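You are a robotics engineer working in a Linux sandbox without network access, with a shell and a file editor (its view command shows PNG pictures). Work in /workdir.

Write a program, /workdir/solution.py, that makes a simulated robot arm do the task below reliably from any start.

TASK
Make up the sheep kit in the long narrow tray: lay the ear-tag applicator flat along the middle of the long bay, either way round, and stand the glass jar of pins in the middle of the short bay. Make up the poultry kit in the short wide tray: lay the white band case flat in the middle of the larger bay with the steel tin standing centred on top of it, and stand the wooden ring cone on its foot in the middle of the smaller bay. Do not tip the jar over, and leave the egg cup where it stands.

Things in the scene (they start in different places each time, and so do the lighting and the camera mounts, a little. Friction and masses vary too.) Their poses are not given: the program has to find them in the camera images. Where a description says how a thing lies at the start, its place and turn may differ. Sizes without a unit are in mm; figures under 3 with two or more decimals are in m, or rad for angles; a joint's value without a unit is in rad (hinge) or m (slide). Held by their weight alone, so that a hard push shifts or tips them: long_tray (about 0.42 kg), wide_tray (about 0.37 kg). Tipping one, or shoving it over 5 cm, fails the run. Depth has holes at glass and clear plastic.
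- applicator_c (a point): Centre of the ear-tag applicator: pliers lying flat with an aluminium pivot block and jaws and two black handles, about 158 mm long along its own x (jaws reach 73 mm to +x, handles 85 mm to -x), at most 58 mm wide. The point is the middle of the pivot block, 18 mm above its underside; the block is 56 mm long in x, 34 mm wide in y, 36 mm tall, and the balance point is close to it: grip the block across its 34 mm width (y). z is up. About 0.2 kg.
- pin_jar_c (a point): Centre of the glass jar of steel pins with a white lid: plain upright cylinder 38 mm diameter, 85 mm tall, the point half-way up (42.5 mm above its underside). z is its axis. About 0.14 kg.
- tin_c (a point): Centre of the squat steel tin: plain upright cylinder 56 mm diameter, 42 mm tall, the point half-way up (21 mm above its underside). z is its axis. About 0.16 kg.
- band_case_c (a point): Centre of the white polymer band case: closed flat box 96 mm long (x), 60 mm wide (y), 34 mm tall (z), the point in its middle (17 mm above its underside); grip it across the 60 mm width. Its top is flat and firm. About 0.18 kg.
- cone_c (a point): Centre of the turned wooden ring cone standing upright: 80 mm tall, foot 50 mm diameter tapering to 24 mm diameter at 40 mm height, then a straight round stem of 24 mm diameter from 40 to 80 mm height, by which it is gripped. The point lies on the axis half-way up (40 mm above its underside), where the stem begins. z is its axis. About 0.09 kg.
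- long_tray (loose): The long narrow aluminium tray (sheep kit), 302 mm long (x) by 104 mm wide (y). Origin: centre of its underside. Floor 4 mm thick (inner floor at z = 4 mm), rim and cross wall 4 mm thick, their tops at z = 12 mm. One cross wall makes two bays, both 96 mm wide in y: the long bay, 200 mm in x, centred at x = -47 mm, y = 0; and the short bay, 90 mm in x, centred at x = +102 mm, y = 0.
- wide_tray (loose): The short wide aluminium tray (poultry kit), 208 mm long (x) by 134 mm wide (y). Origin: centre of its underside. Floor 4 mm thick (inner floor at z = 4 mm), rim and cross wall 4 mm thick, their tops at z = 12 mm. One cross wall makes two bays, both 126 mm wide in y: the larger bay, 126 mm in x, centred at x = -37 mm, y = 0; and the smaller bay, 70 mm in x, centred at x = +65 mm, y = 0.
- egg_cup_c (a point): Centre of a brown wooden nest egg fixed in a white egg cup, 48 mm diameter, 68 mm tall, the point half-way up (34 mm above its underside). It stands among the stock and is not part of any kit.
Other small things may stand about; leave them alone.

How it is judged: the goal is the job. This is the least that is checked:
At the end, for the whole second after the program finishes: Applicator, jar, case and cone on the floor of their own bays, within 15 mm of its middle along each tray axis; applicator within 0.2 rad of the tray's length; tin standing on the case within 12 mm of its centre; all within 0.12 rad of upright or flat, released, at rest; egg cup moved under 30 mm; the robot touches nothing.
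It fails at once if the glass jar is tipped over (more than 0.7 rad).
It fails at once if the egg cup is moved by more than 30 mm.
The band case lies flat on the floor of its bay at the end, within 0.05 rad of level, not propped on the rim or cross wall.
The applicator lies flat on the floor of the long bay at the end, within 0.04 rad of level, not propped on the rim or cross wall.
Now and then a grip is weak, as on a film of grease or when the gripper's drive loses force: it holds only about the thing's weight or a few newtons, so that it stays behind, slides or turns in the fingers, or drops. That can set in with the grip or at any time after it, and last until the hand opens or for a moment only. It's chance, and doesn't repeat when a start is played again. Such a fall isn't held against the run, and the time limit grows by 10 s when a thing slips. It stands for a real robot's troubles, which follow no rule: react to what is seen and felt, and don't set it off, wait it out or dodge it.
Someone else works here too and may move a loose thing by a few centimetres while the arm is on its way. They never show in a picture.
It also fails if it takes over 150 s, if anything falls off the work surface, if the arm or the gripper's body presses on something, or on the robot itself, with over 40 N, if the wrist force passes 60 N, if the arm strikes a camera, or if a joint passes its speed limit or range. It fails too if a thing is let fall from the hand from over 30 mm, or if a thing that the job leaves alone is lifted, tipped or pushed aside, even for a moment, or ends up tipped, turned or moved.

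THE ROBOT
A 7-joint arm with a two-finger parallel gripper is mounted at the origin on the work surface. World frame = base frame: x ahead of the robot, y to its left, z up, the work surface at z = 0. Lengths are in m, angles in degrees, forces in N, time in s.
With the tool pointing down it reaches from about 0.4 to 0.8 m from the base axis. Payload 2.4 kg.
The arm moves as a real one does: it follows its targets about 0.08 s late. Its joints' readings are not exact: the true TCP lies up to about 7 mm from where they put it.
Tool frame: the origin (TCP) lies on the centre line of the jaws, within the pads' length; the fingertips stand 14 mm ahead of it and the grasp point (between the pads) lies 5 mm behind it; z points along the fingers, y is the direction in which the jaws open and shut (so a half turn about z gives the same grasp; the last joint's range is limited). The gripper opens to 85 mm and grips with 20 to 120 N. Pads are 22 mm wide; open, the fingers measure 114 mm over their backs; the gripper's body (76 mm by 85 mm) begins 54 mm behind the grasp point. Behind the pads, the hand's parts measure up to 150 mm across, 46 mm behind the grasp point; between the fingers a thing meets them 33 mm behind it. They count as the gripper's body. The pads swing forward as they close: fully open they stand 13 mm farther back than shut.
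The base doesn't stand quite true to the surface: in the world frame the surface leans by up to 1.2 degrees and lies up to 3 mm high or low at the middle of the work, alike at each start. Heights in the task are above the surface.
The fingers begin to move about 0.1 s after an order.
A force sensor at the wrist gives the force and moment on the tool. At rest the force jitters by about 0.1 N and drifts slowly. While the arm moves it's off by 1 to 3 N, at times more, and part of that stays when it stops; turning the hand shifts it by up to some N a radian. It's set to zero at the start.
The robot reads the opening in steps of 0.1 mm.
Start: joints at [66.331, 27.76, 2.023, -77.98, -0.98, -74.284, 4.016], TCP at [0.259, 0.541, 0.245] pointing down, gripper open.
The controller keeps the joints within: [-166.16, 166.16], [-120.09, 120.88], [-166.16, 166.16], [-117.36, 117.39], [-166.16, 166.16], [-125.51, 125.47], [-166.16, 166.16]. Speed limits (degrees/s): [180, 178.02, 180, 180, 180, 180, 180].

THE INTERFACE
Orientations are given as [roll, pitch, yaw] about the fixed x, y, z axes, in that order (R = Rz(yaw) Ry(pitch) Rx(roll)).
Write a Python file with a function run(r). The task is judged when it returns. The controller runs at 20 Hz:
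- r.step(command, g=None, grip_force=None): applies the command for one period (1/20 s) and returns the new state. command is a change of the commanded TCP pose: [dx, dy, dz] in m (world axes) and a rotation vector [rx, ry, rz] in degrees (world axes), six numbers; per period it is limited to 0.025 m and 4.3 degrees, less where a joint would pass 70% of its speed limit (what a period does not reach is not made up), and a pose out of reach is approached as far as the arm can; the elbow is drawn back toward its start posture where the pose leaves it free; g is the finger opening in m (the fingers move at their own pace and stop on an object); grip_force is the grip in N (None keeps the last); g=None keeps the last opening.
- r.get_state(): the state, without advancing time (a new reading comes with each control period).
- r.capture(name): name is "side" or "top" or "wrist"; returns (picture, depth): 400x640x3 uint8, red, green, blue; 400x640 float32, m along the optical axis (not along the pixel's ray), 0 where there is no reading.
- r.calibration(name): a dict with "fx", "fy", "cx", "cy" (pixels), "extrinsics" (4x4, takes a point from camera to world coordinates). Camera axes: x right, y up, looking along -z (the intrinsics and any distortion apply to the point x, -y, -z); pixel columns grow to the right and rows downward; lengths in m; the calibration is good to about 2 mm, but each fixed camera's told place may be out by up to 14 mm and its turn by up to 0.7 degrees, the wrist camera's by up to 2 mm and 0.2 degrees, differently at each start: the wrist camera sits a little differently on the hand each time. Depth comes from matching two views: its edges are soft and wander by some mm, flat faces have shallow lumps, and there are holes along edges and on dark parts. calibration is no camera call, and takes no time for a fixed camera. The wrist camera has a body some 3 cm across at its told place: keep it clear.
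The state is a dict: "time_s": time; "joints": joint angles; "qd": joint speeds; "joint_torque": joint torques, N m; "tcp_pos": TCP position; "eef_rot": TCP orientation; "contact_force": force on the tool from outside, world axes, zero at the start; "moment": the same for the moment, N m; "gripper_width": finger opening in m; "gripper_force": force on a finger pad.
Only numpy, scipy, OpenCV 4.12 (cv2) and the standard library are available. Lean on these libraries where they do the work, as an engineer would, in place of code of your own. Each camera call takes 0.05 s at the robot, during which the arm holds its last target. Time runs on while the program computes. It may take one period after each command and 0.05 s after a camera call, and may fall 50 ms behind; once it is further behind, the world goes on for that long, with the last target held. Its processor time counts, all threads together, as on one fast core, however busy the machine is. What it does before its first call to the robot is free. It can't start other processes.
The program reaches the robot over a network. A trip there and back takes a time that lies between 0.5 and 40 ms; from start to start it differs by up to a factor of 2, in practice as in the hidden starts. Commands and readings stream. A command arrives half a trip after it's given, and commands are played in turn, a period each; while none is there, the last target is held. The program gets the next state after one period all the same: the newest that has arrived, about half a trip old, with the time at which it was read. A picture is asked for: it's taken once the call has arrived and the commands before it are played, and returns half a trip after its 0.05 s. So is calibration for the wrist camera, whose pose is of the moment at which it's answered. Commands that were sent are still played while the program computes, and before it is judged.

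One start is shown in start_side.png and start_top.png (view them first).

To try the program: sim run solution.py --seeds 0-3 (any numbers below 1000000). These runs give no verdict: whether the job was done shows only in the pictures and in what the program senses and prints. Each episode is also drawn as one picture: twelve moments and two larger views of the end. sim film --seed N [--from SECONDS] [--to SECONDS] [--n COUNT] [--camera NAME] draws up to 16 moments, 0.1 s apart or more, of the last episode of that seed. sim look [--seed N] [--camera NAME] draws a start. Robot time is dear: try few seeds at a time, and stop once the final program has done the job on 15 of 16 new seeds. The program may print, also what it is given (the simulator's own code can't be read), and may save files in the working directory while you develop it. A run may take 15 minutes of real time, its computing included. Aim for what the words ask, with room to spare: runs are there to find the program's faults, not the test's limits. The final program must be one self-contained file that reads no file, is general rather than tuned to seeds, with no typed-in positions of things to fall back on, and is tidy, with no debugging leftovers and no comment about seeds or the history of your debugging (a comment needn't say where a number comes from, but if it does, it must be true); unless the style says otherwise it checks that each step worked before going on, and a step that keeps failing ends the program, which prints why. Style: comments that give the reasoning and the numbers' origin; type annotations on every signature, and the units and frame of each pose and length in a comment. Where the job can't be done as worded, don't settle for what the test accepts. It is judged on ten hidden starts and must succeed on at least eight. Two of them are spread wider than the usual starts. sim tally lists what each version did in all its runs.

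View /workdir/start_side.png

View /workdir/start_top.png

```bash
cd /workdir; ls -la; sim --help; nproc; python3 -c "import sys,numpy,scipy,cv2;print(sys.version,numpy.__version__,scipy.__version__)"; python3 -c "import matplotlib"
```

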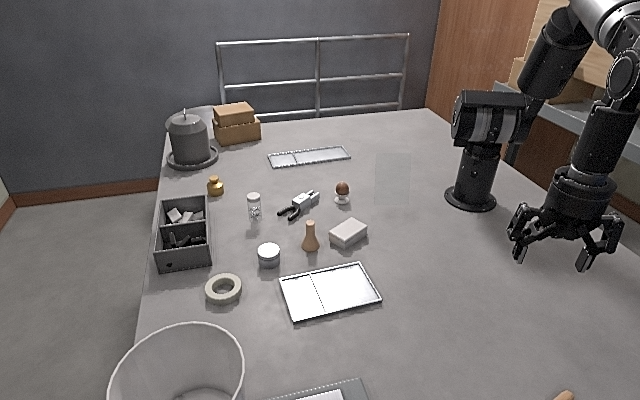

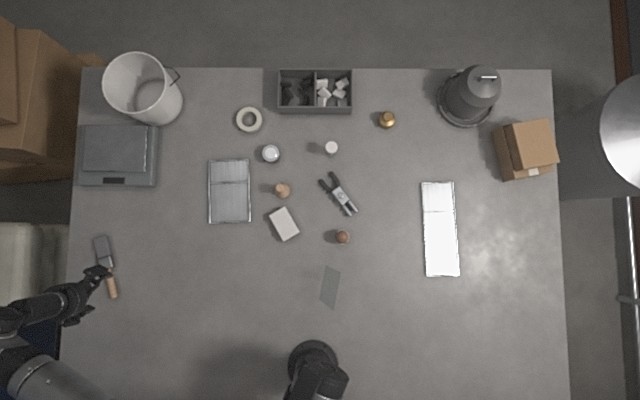

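```text
total 692
drwxr-xr-x  3 agent agent   4096 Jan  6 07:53 .
drwxr-xr-x 23 root  root    4096 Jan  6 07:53 ..
drwxr-xr-x  2 agent agent   4096 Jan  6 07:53 pics
-rw-r--r--  1 agent agent 373187 Jan  1  1970 start_side.png
-rw-r--r--  1 agent agent 316971 Jan  1  1970 start_top.png
usage: sim [-h] {run,look,film,tally} ...

positional arguments:
  {run,look,film,tally}

options:
  -h, --help            show this help message and exit
4
3.13.15 (main, Aug  5 2026, 12:25:43) [GCC 15.3.0] 2.3.5 1.16.1
Traceback (most recent call last):
  File "<string>", line 1, in <module>
    import matplotlib
ModuleNotFoundError: No module named 'matplotlib'
```

```bash
cd /workdir; for c in run look film tally; do sim $c --help; done; for s in 1 2 3 4 5 6; do sim look --seed $s --camera top; done; sim look --seed 1 --camera wrist; ls pics
```

```text
usage: sim run [-h] [--seeds SEEDS] [--film] program

positional arguments:
  program

options:
  -h, --help     show this help message and exit
  --seeds SEEDS
  --film
usage: sim look [-h] [--seed SEED] [--camera CAMERA]

options:
  -h, --help       show this help message and exit
  --seed SEED
  --camera CAMERA
usage: sim film [-h] [--seed SEED] [--from START] [--to STOP] [--n N]
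                [--camera CAMERA]

options:
  -h, --help       show this help message and exit
  --seed SEED
  --from START
  --to STOP
  --n N
  --camera CAMERA
usage: sim tally [-h] [program]

positional arguments:
  program

options:
  -h, --help  show this help message and exit
picture: /workdir/pics/look_1.png
picture: /workdir/pics/look_2.png
picture: /workdir/pics/look_3.png
picture: /workdir/pics/look_4.png
picture: /workdir/pics/look_5.png
picture: /workdir/pics/look_6.png
picture: /workdir/pics/look_7.png
look_1.png
look_2.png
look_3.png
look_4.png
look_5.png
look_6.png
look_7.png
```

```bash
cd /workdir; python3 -c "
import cv2,numpy as np
a=[cv2.imread(f'pics/look_{i}.png') for i in range(1,7)]
print(a[0].shape)
cv2.imwrite('m.png',np.vstack([np.hstack(a[i:i+2]) for i in (0,2,4)]))"
```

View /workdir/m.png

View /workdir/pics/look_7.png

```text
(400, 640, 3)
```

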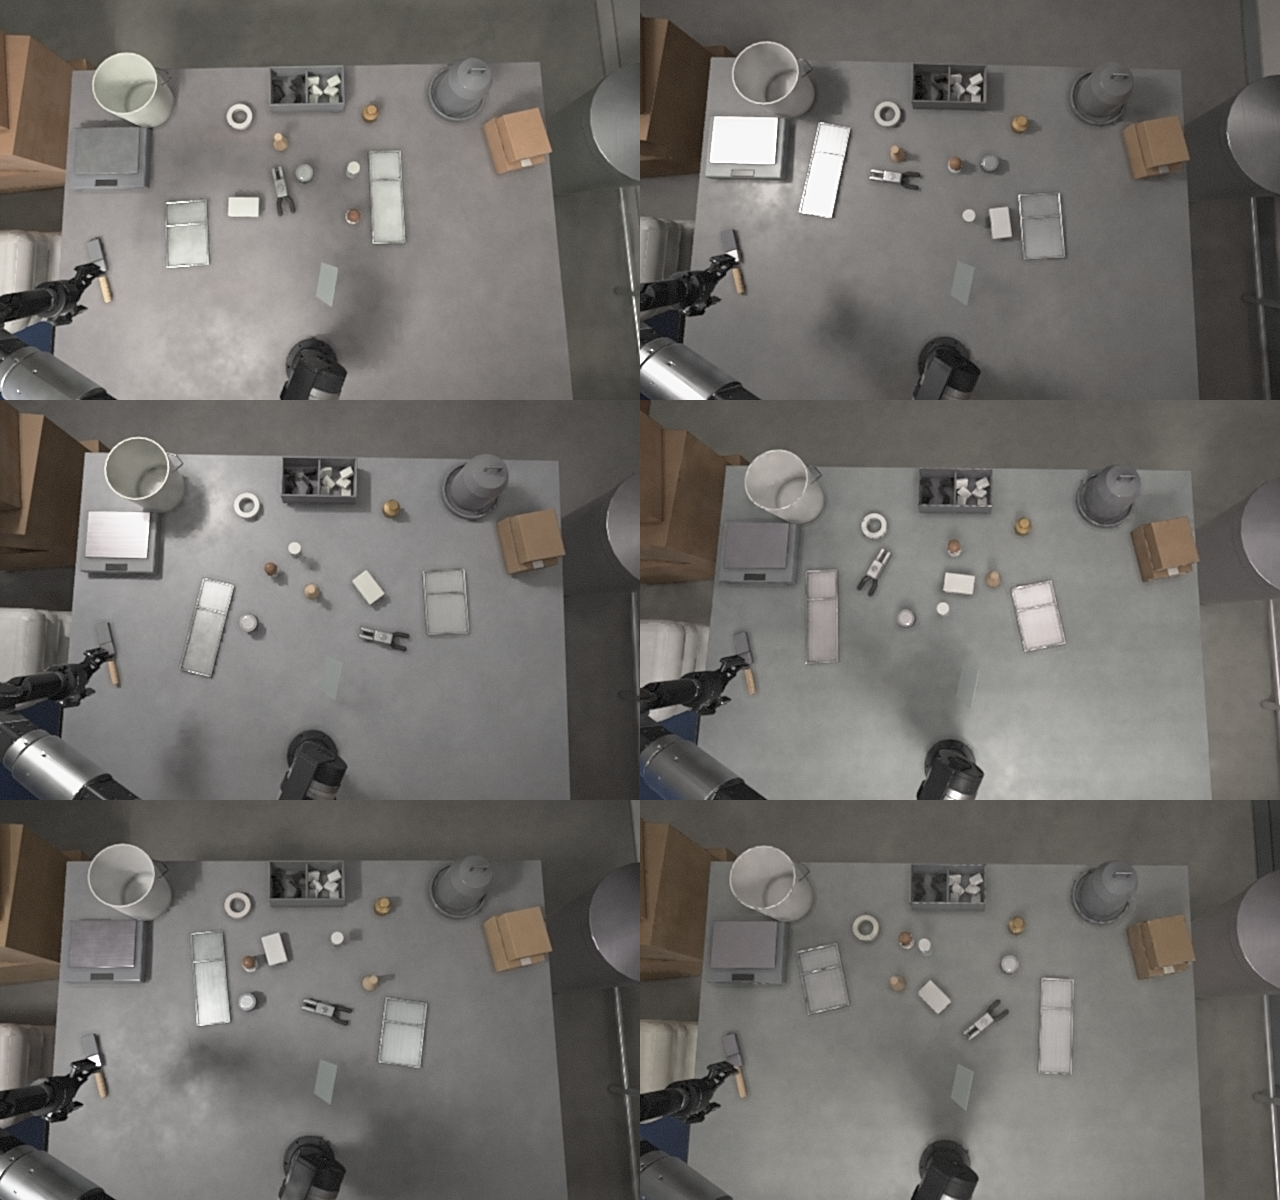

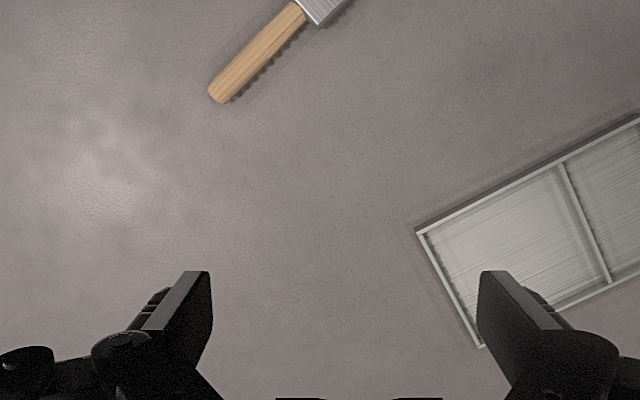

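```bash
cd /workdir; mkdir -p d; cat > probe.py <<'E'
import numpy as np, pickle, time, os
def run(r):
    out={}
    s=r.get_state(); print(s)
    for n in ('top','side','wrist'):
        c=r.calibration(n); im,d=r.capture(n); out[n]=(im,d,c); print(n,c)
    out['s']=s
    k=len(os.listdir('/workdir/d'))
    pickle.dump(out,open(f'/workdir/d/p{k}_{os.getpid()}.pkl','wb'))
E
sim run probe.py --seeds 1; ls d
```

```text
seed 1: ran (1.56 s)
  peaks (forces smoothed over 0.04 s; joint_speed as a share of its limit): {'wrist_N': 0.02, 'joint_speed': 0.0}
  printed:
    {'time_s': 0.0, 'joints': array([ 66.33042852,  27.76094651,   2.02634763, -78.02910578,
            -0.97461171, -74.28376117,   4.01639448]), 'qd': array([-0.11540328, -0.01737726,  0.13984248,  0.12851872,  0.07566237,
            0.06035333,  0.07668883]), 'joint_torque': array([ 2.10493339e-01, -3.93206946e+01, -1.46609625e+00,  1.42490358e+01,
           -5.91845380e-01,  6.97770949e-03,  2.76054387e-02]), 'tcp_pos': array([0.25904171, 0.54078359, 0.24490371]), 'eef_rot': array([-1.79998186e+02,  5.71124023e-02,  6.44071757e+01]), 'contact_force': array([0., 0., 0.]), 'moment': array([ 0.00602302, -0.01378039,  0.00407707]), 'gripper_force': 0.0, 'gripper_width': 0.085384}
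    top {'fx': 374.68437371704687, 'fy': 374.68437371704687, 'cx': 321.07783329438405, 'cy': 196.06587425057967, 'extrinsics': array([[-0.01969312,  0.99140389, -0.12934647,  0.35579842],
           [-0.9997293 , -0.02112937, -0.00974092, -0.03402068],
           [-0.0123902 ,  0.12911962,  0.99155162,  1.20506962],
           [ 0.        ,  0.        ,  0.        ,  1.        ]])}
    side {'fx': 392.8726283708733, 'fy': 392.8726283708733, 'cx': 314.42111037733946, 'cy': 199.77663792253992, 'extrinsics': array([[-0.97119869, -0.14545497,  0.18872193,  0.72907235],
           [ 0.23711833, -0.51219267,  0.8254899 ,  0.91649162],
           [-0.02340962,  0.84646413,  0.53193088,  0.66578919],
           [ 0.        ,  0.        ,  0.        ,  1.        ]])}
    wrist {'fx': 441.22337324269125, 'fy': 441.22337324269125, 'cx': 324.87685043863746, 'cy': 201.4424023011565, 'extrinsics': array([[ 9.02051915e-01,  4.16606655e-01,  1.12877090e-01,
             2.80657899e-01],
           [-4.31627549e-01,  8.70637993e-01,  2.35981236e-01,
             6.04489200e-01],
           [ 3.62701547e-05, -2.61588188e-01,  9.65179578e-01,
             3.72476908e-01],
           [ 0.00000000e+00,  0.00000000e+00,  0.00000000e+00,
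             1.00000000e+00]])}
1 run
p0_1294.pkl
```

```bash
cd /workdir; cat > v.py <<'E'
import numpy as np,cv2,pickle
from scipy.spatial.transform import Rotation as Ro
def cloud(d,c):
    v,u=np.mgrid[:400,:640]
    P=np.stack([(u-c['cx'])/c['fx']*d,-(v-c['cy'])/c['fy']*d,-d],-1)
    E=c['extrinsics'];return P@E[:3,:3].T+E[:3,3]
def col(h,d,lo=-.01,hi=.1):
    o=cv2.applyColorMap(np.uint8(np.clip((h-lo)/(hi-lo),0,1)*255),cv2.COLORMAP_TURBO);o[d==0]=0;return o
E
python3 -c "
from v import *
import glob
o=pickle.load(open(glob.glob('d/p0*')[0],'rb'))
rows=[]
for n in ('top','side','wrist'):
    im,d,c=o[n];P=cloud(d,c)
    rows.append(np.hstack([im[...,::-1],col(P[...,2],d)]))
cv2.imwrite('m.png',np.vstack(rows))
s=o['s'];T=np.eye(4);T[:3,:3]=Ro.from_euler('xyz',s['eef_rot'],degrees=True).as_matrix();T[:3,3]=s['tcp_pos']
print(np.round(np.linalg.inv(T)@o['wrist'][2]['extrinsics'],4))
im,d,c=o['top'];P=cloud(d,c)
cv2.imwrite('m2.png',cv2.resize(np.vstack([im[80:320,140:460,::-1],col(P[...,2],d)[80:320,140:460]]),None,fx=3,fy=3,interpolation=cv2.INTER_NEAREST))
"
```

View /workdir/m.png

View /workdir/m2.png

```text
[[ 4.000e-04  9.654e-01  2.606e-01  6.670e-02]
 [ 1.000e+00 -4.000e-04 -2.000e-04 -8.000e-03]
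 [-1.000e-04  2.606e-01 -9.654e-01 -1.276e-01]
 [ 0.000e+00  0.000e+00  0.000e+00  1.000e+00]]
```

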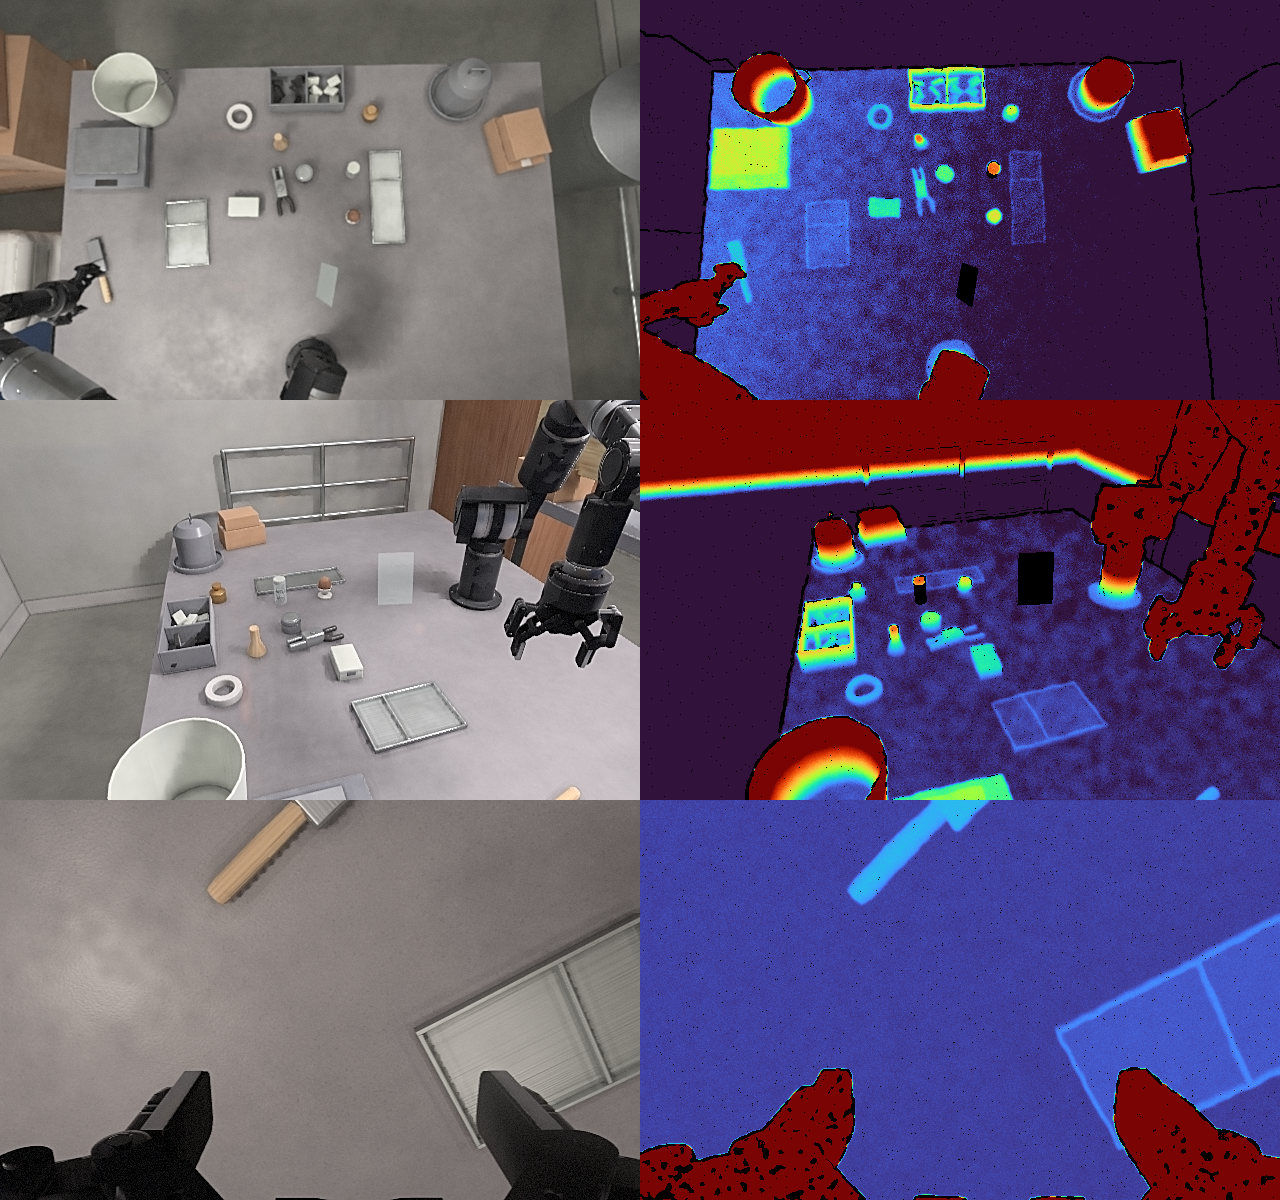

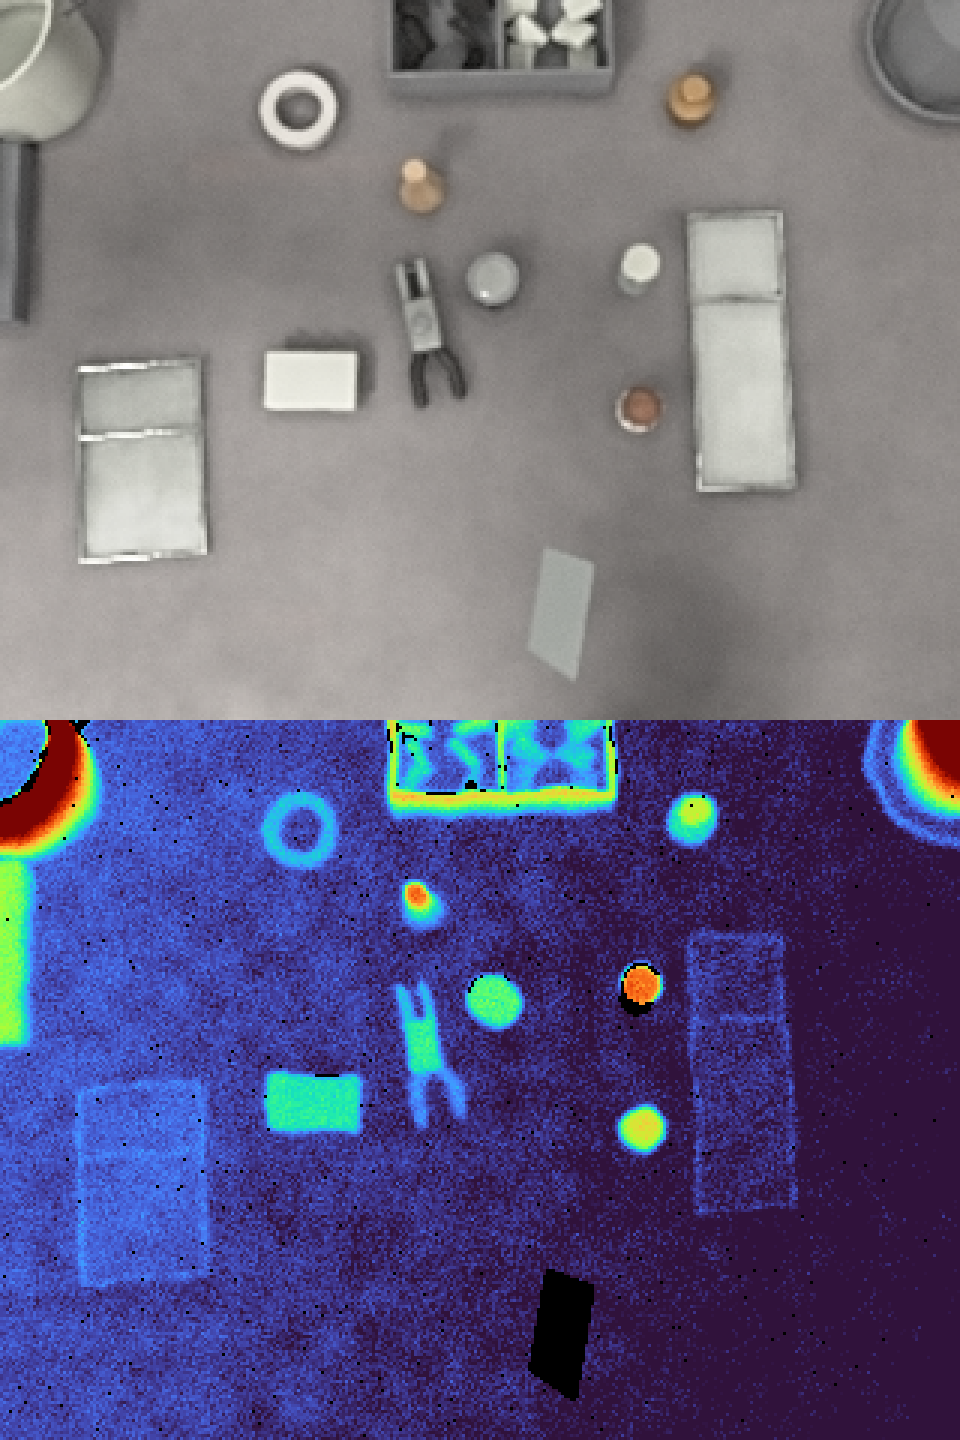

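```bash
cd /workdir; cat > probe.py <<'E'
import numpy as np, pickle, time, os
from scipy.spatial.transform import Rotation as Ro
def run(r):
    out={'views':[]}
    s=r.get_state()
    for n in ('top','side'):
        c=r.calibration(n); im,d=r.capture(n); out[n]=(im,d,c)
    out['top2']=r.capture('top')
    p=s['tcp_pos'].copy(); yaw=s['eef_rot'][2]
    for az,rad,z in ((35,.62,.32),(0,.62,.32),(-35,.62,.32),(0,.55,.2),(0,.40,.25)):
        g=np.array([rad*np.cos(np.radians(az)),rad*np.sin(np.radians(az)),z])
        n=int(max(np.linalg.norm(g-p)/.4*1.57,abs(az-yaw)/70*1.57)*20)+1
        u=np.diff(.5-.5*np.cos(np.linspace(0,np.pi,n+1)))
        for k in u: s=r.step(np.r_[(g-p)*k,0,0,(az-yaw)*k])
        p=g;yaw=az
        for k in range(8):
            s=r.step(np.zeros(6)); print(round(s['time_s'],2),np.round((s['tcp_pos']-g)*1e3,1),np.round(s['eef_rot'],2),np.round(s['contact_force'],1)) if az==0 and z>.3 else 0
        print(np.round(s['joints']),np.round((s['tcp_pos']-g)*1e3,1))
        t=s['time_s']
        im,d=r.capture('wrist');c=r.calibration('wrist');s=r.get_state();out['views'].append((im,d,c,s));print(s['time_s']-t)
    pickle.dump(out,open(f'/workdir/d/s_{time.time():.3f}.pkl','wb'))
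E
sim run probe.py --seeds 5-6; ls d
python3 -c "
from v import *
import glob
for k,f in enumerate(sorted(glob.glob('d/s_*'))):
  o=pickle.load(open(f,'rb'))
  rows=[]
  for im,d,c,s in o['views'][:4]:
    P=cloud(d,c)
    rows.append(np.hstack([im[...,::-1],col(P[...,2],d)]))
  cv2.imwrite(f'm{k}.png',np.vstack(rows))
"
```

View /workdir/m0.png

View /workdir/m1.png

```text
seed 5: ran (10.54 s)
  peaks (forces smoothed over 0.04 s; joint_speed as a share of its limit): {'wrist_N': 1.7, 'joint_speed': 0.28}
  printed:
    [ 40.  30.  -3. -64.   2. -86.   2.] [-0.3  1.2  0.1]
    0.10830000000000006
    3.58 [-0.9 -1.3  0.7] [ 1.8e+02 -5.0e-02 -1.7e-01] [ 0.8 -1.  -0.2]
    3.63 [-0.3 -1.7  0.6] [-1.8e+02 -4.0e-02 -2.1e-01] [ 0.7 -0.6 -0.1]
    3.68 [-0.  -1.   0.2] [-1.7998e+02 -0.0000e+00 -1.4000e-01] [ 0.7 -0.1 -0.3]
    3.73 [0.3 0.1 0. ] [-1.7997e+02  1.0000e-02 -4.0000e-02] [ 0.9  0.  -0.5]
    3.78 [0.6 0.9 0.1] [-1.7997e+02 -1.0000e-02  4.0000e-02] [ 0.8 -0.3 -0.2]
    3.83 [0.7 1.3 0.3] [-1.7997e+02 -2.0000e-02  8.0000e-02] [ 0.8 -0.3 -0.2]
    3.88 [0.6 1.4 0.4] [-1.7998e+02 -1.0000e-02  9.0000e-02] [ 0.7 -0.3 -0. ]
    3.93 [0.4 1.3 0.4] [-1.7999e+02  1.0000e-02  8.0000e-02] [ 0.6 -0.5 -0. ]
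    [  8.  31.  -7. -64.   4. -86.   1.] [0.4 1.3 0.4]
    0.10839999999999961
    [-27.  31.  -9. -63.   5. -86.   0.] [0.8 1.  0.4]
    0.11660000000000004
    [  2.  24.   2. -91.  -1. -65.   4.] [-0.5 -0.5 -0. ]
    0.1084000000000005
    [   8.    4.   -3. -109.    0.  -67.    5.] [ 0.2  0.1 -0.6]
    0.10829999999999984
seed 6: ran (10.4 s)
  peaks (forces smoothed over 0.04 s; joint_speed as a share of its limit): {'wrist_N': 1.7, 'joint_speed': 0.28}
  printed:
    [ 40.  30.  -3. -64.   2. -86.   2.] [-0.3  1.2  0.1]
    0.08330000000000015
    3.53 [-0.6 -1.6  0.7] [-1.8e+02 -5.0e-02 -2.0e-01] [ 0.6 -1.5 -0.1]
    3.58 [-0.2 -1.6  0.5] [-1.7999e+02 -3.0000e-02 -1.9000e-01] [ 0.3 -1.3  0.3]
    3.63 [ 0.1 -0.6  0.2] [-1.7998e+02  0.0000e+00 -1.1000e-01] [ 0.3 -1.   0.1]
    3.68 [0.4 0.4 0. ] [-1.7997e+02  1.0000e-02 -1.0000e-02] [ 0.2 -0.6 -0.2]
    3.73 [0.6 1.1 0.2] [-1.7997e+02 -1.0000e-02  6.0000e-02] [ 0.6 -0.7  0.1]
    3.78 [0.6 1.4 0.3] [-1.7998e+02 -2.0000e-02  9.0000e-02] [ 0.3 -0.7  0. ]
    3.83 [0.5 1.4 0.4] [-1.7998e+02 -0.0000e+00  9.0000e-02] [ 0.4 -0.8 -0. ]
    3.88 [0.3 1.3 0.4] [-1.7999e+02  1.0000e-02  8.0000e-02] [ 0.4 -0.8 -0. ]
    [  7.  31.  -7. -64.   4. -86.   1.] [0.3 1.3 0.4]
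    0.09169999999999989
    [-27.  31.  -9. -63.   5. -86.   0.] [0.8 1.  0.4]
    0.09170000000000034
    [  2.  24.   2. -91.  -1. -65.   4.] [-0.5 -0.5 -0. ]
    0.08330000000000037
    [   8.    4.   -3. -109.    0.  -67.    5.] [ 0.3  0.1 -0.6]
    0.09169999999999945
seed 5 drawn, picture: /workdir/pics/film_3_5.png
seed 6 drawn, picture: /workdir/pics/film_3_6.png
2 run
p0_1294.pkl
s_1799222238.485.pkl
s_1799222238.702.pkl
```

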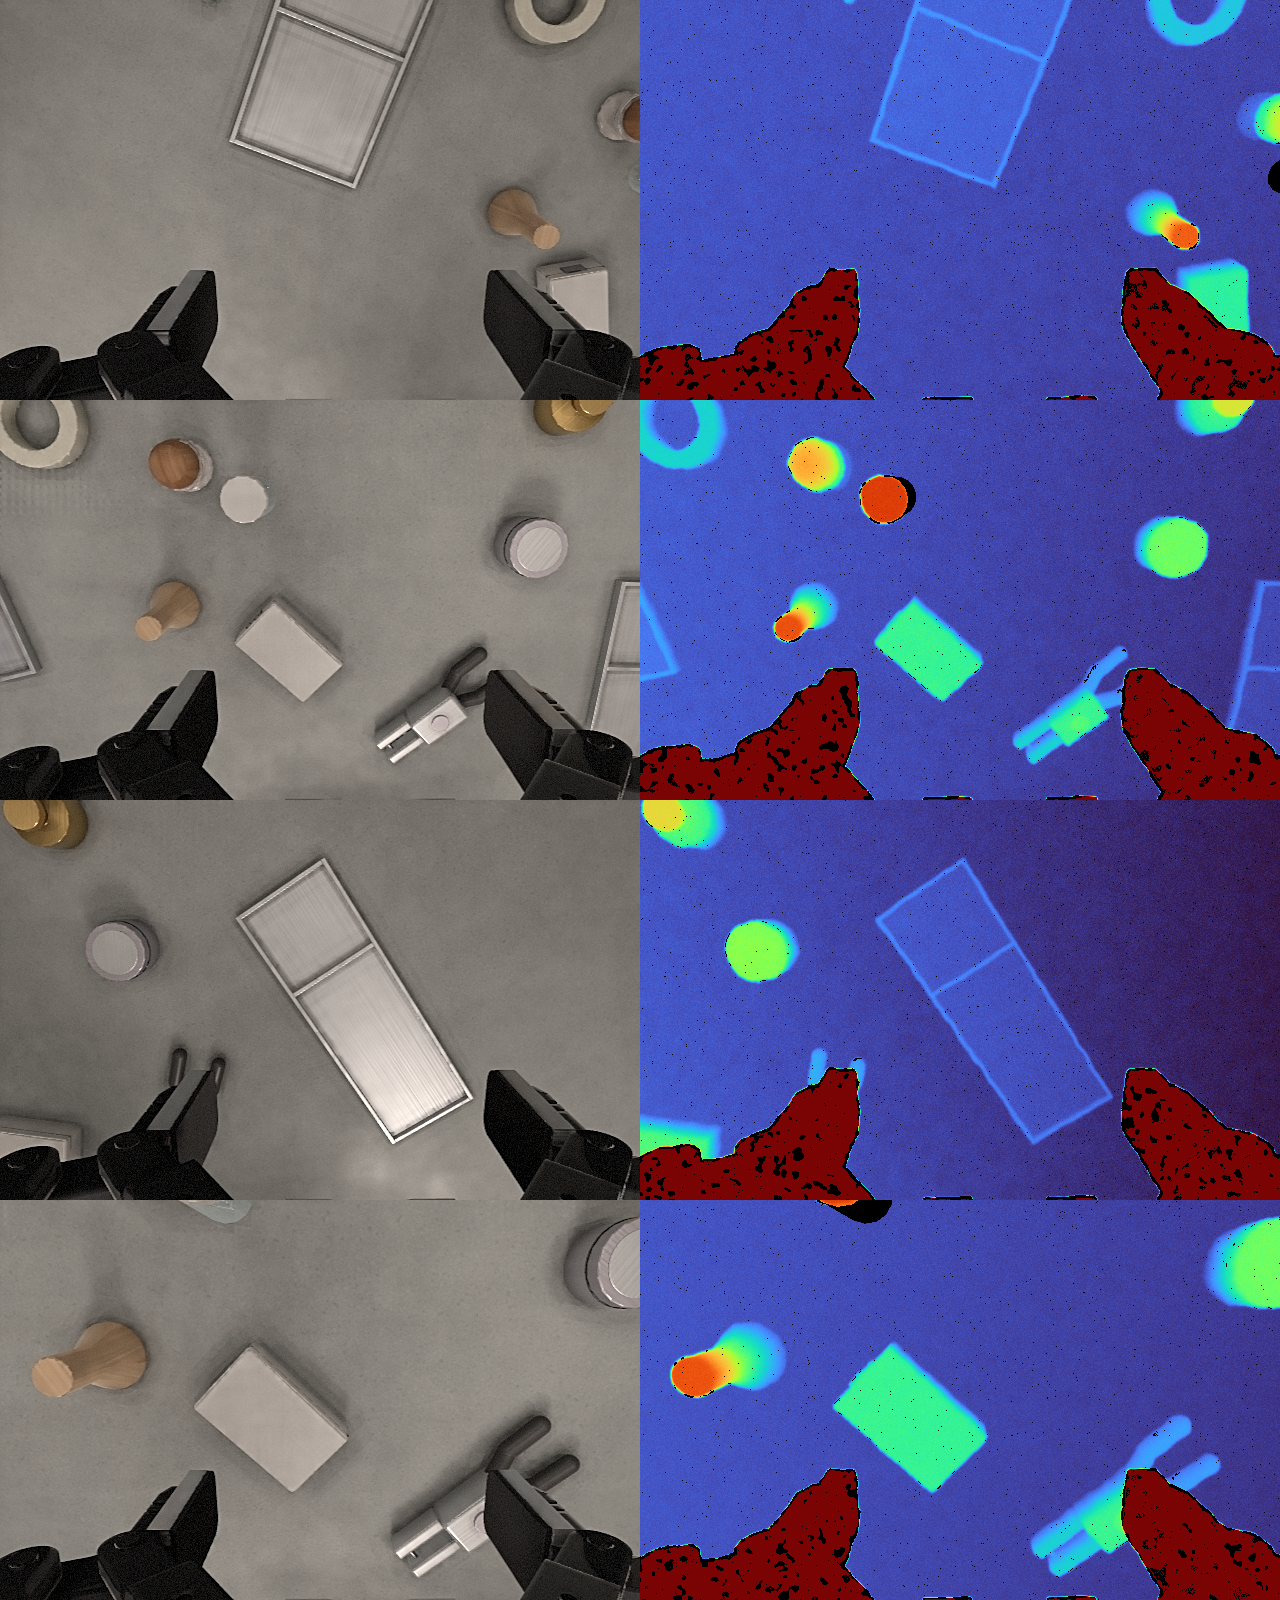

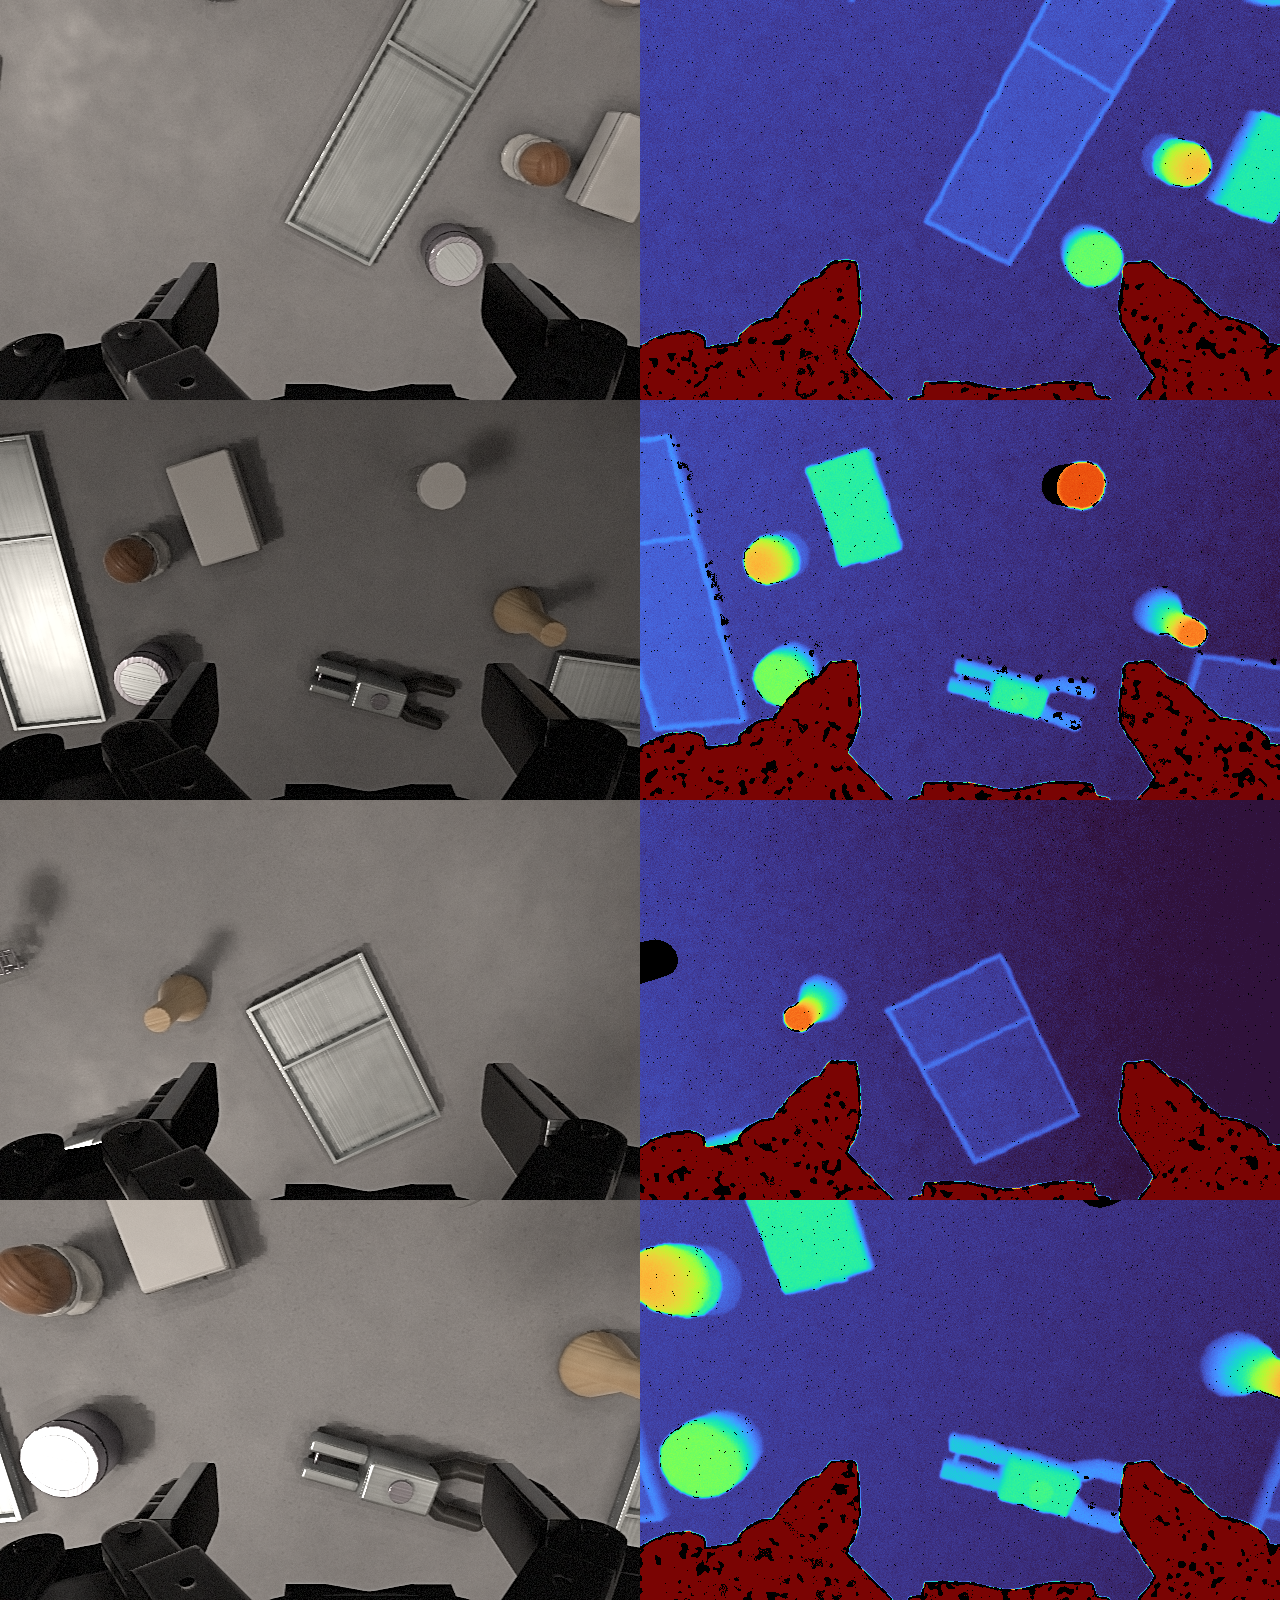

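```bash
cd /workdir; cat > probe.py <<'E'
import numpy as np, pickle, time
def run(r):
    c=r.calibration('top'); f=[r.capture('top') for k in range(3)]
    pickle.dump((f,c),open(f'/workdir/d/t_{time.time():.3f}.pkl','wb'))
E
sim run probe.py --seeds 10-25 | tail -2
python3 -c "
from v import *
import glob
a=[]
for f in sorted(glob.glob('d/t_*')):
  fr,c=pickle.load(open(f,'rb')); a.append(fr[0][0][50:330,110:510,::-1])
d=np.array([x[1][150:250,200:400] for x in fr]);m=(d>0).all(0)
print('temporal',d.std(0,ddof=1)[m].mean())
cv2.imwrite('m.png',np.vstack([np.hstack(a[i:i+4]) for i in range(0,16,4)]))
from scipy.optimize import least_squares
o=pickle.load(open(glob.glob('d/s_*')[0],'rb'))
S=[v[3] for v in o['views']]+[pickle.load(open(glob.glob('d/p0*')[0],'rb'))['s']]
def fk(q,L):
  R=np.eye(3);p=np.zeros(3)
  for i,(ax,sg) in enumerate(zip('zyzyzyz',(1,1,1,-1,1,-1,1))):
    R=R@Ro.from_euler(ax,sg*q[i],degrees=True).as_matrix()
    if i in(0,2,4,6): p=p+R[:,2]*L[i//2]
  return p
r=least_squares(lambda L:np.concatenate([fk(s['joints'],L)-s['tcp_pos'] for s in S]),[.36,.42,.4,.36]);print(r.x,np.abs(r.fun).max())
"
```

View /workdir/m.png

```text
  peaks (forces smoothed over 0.04 s; joint_speed as a share of its limit): {'wrist_N': 0.02, 'joint_speed': 0.0}
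16 run
temporal 0.002261619
[10.74805643  0.40100201  0.42936854 10.73955683] 0.03681314310605446
```

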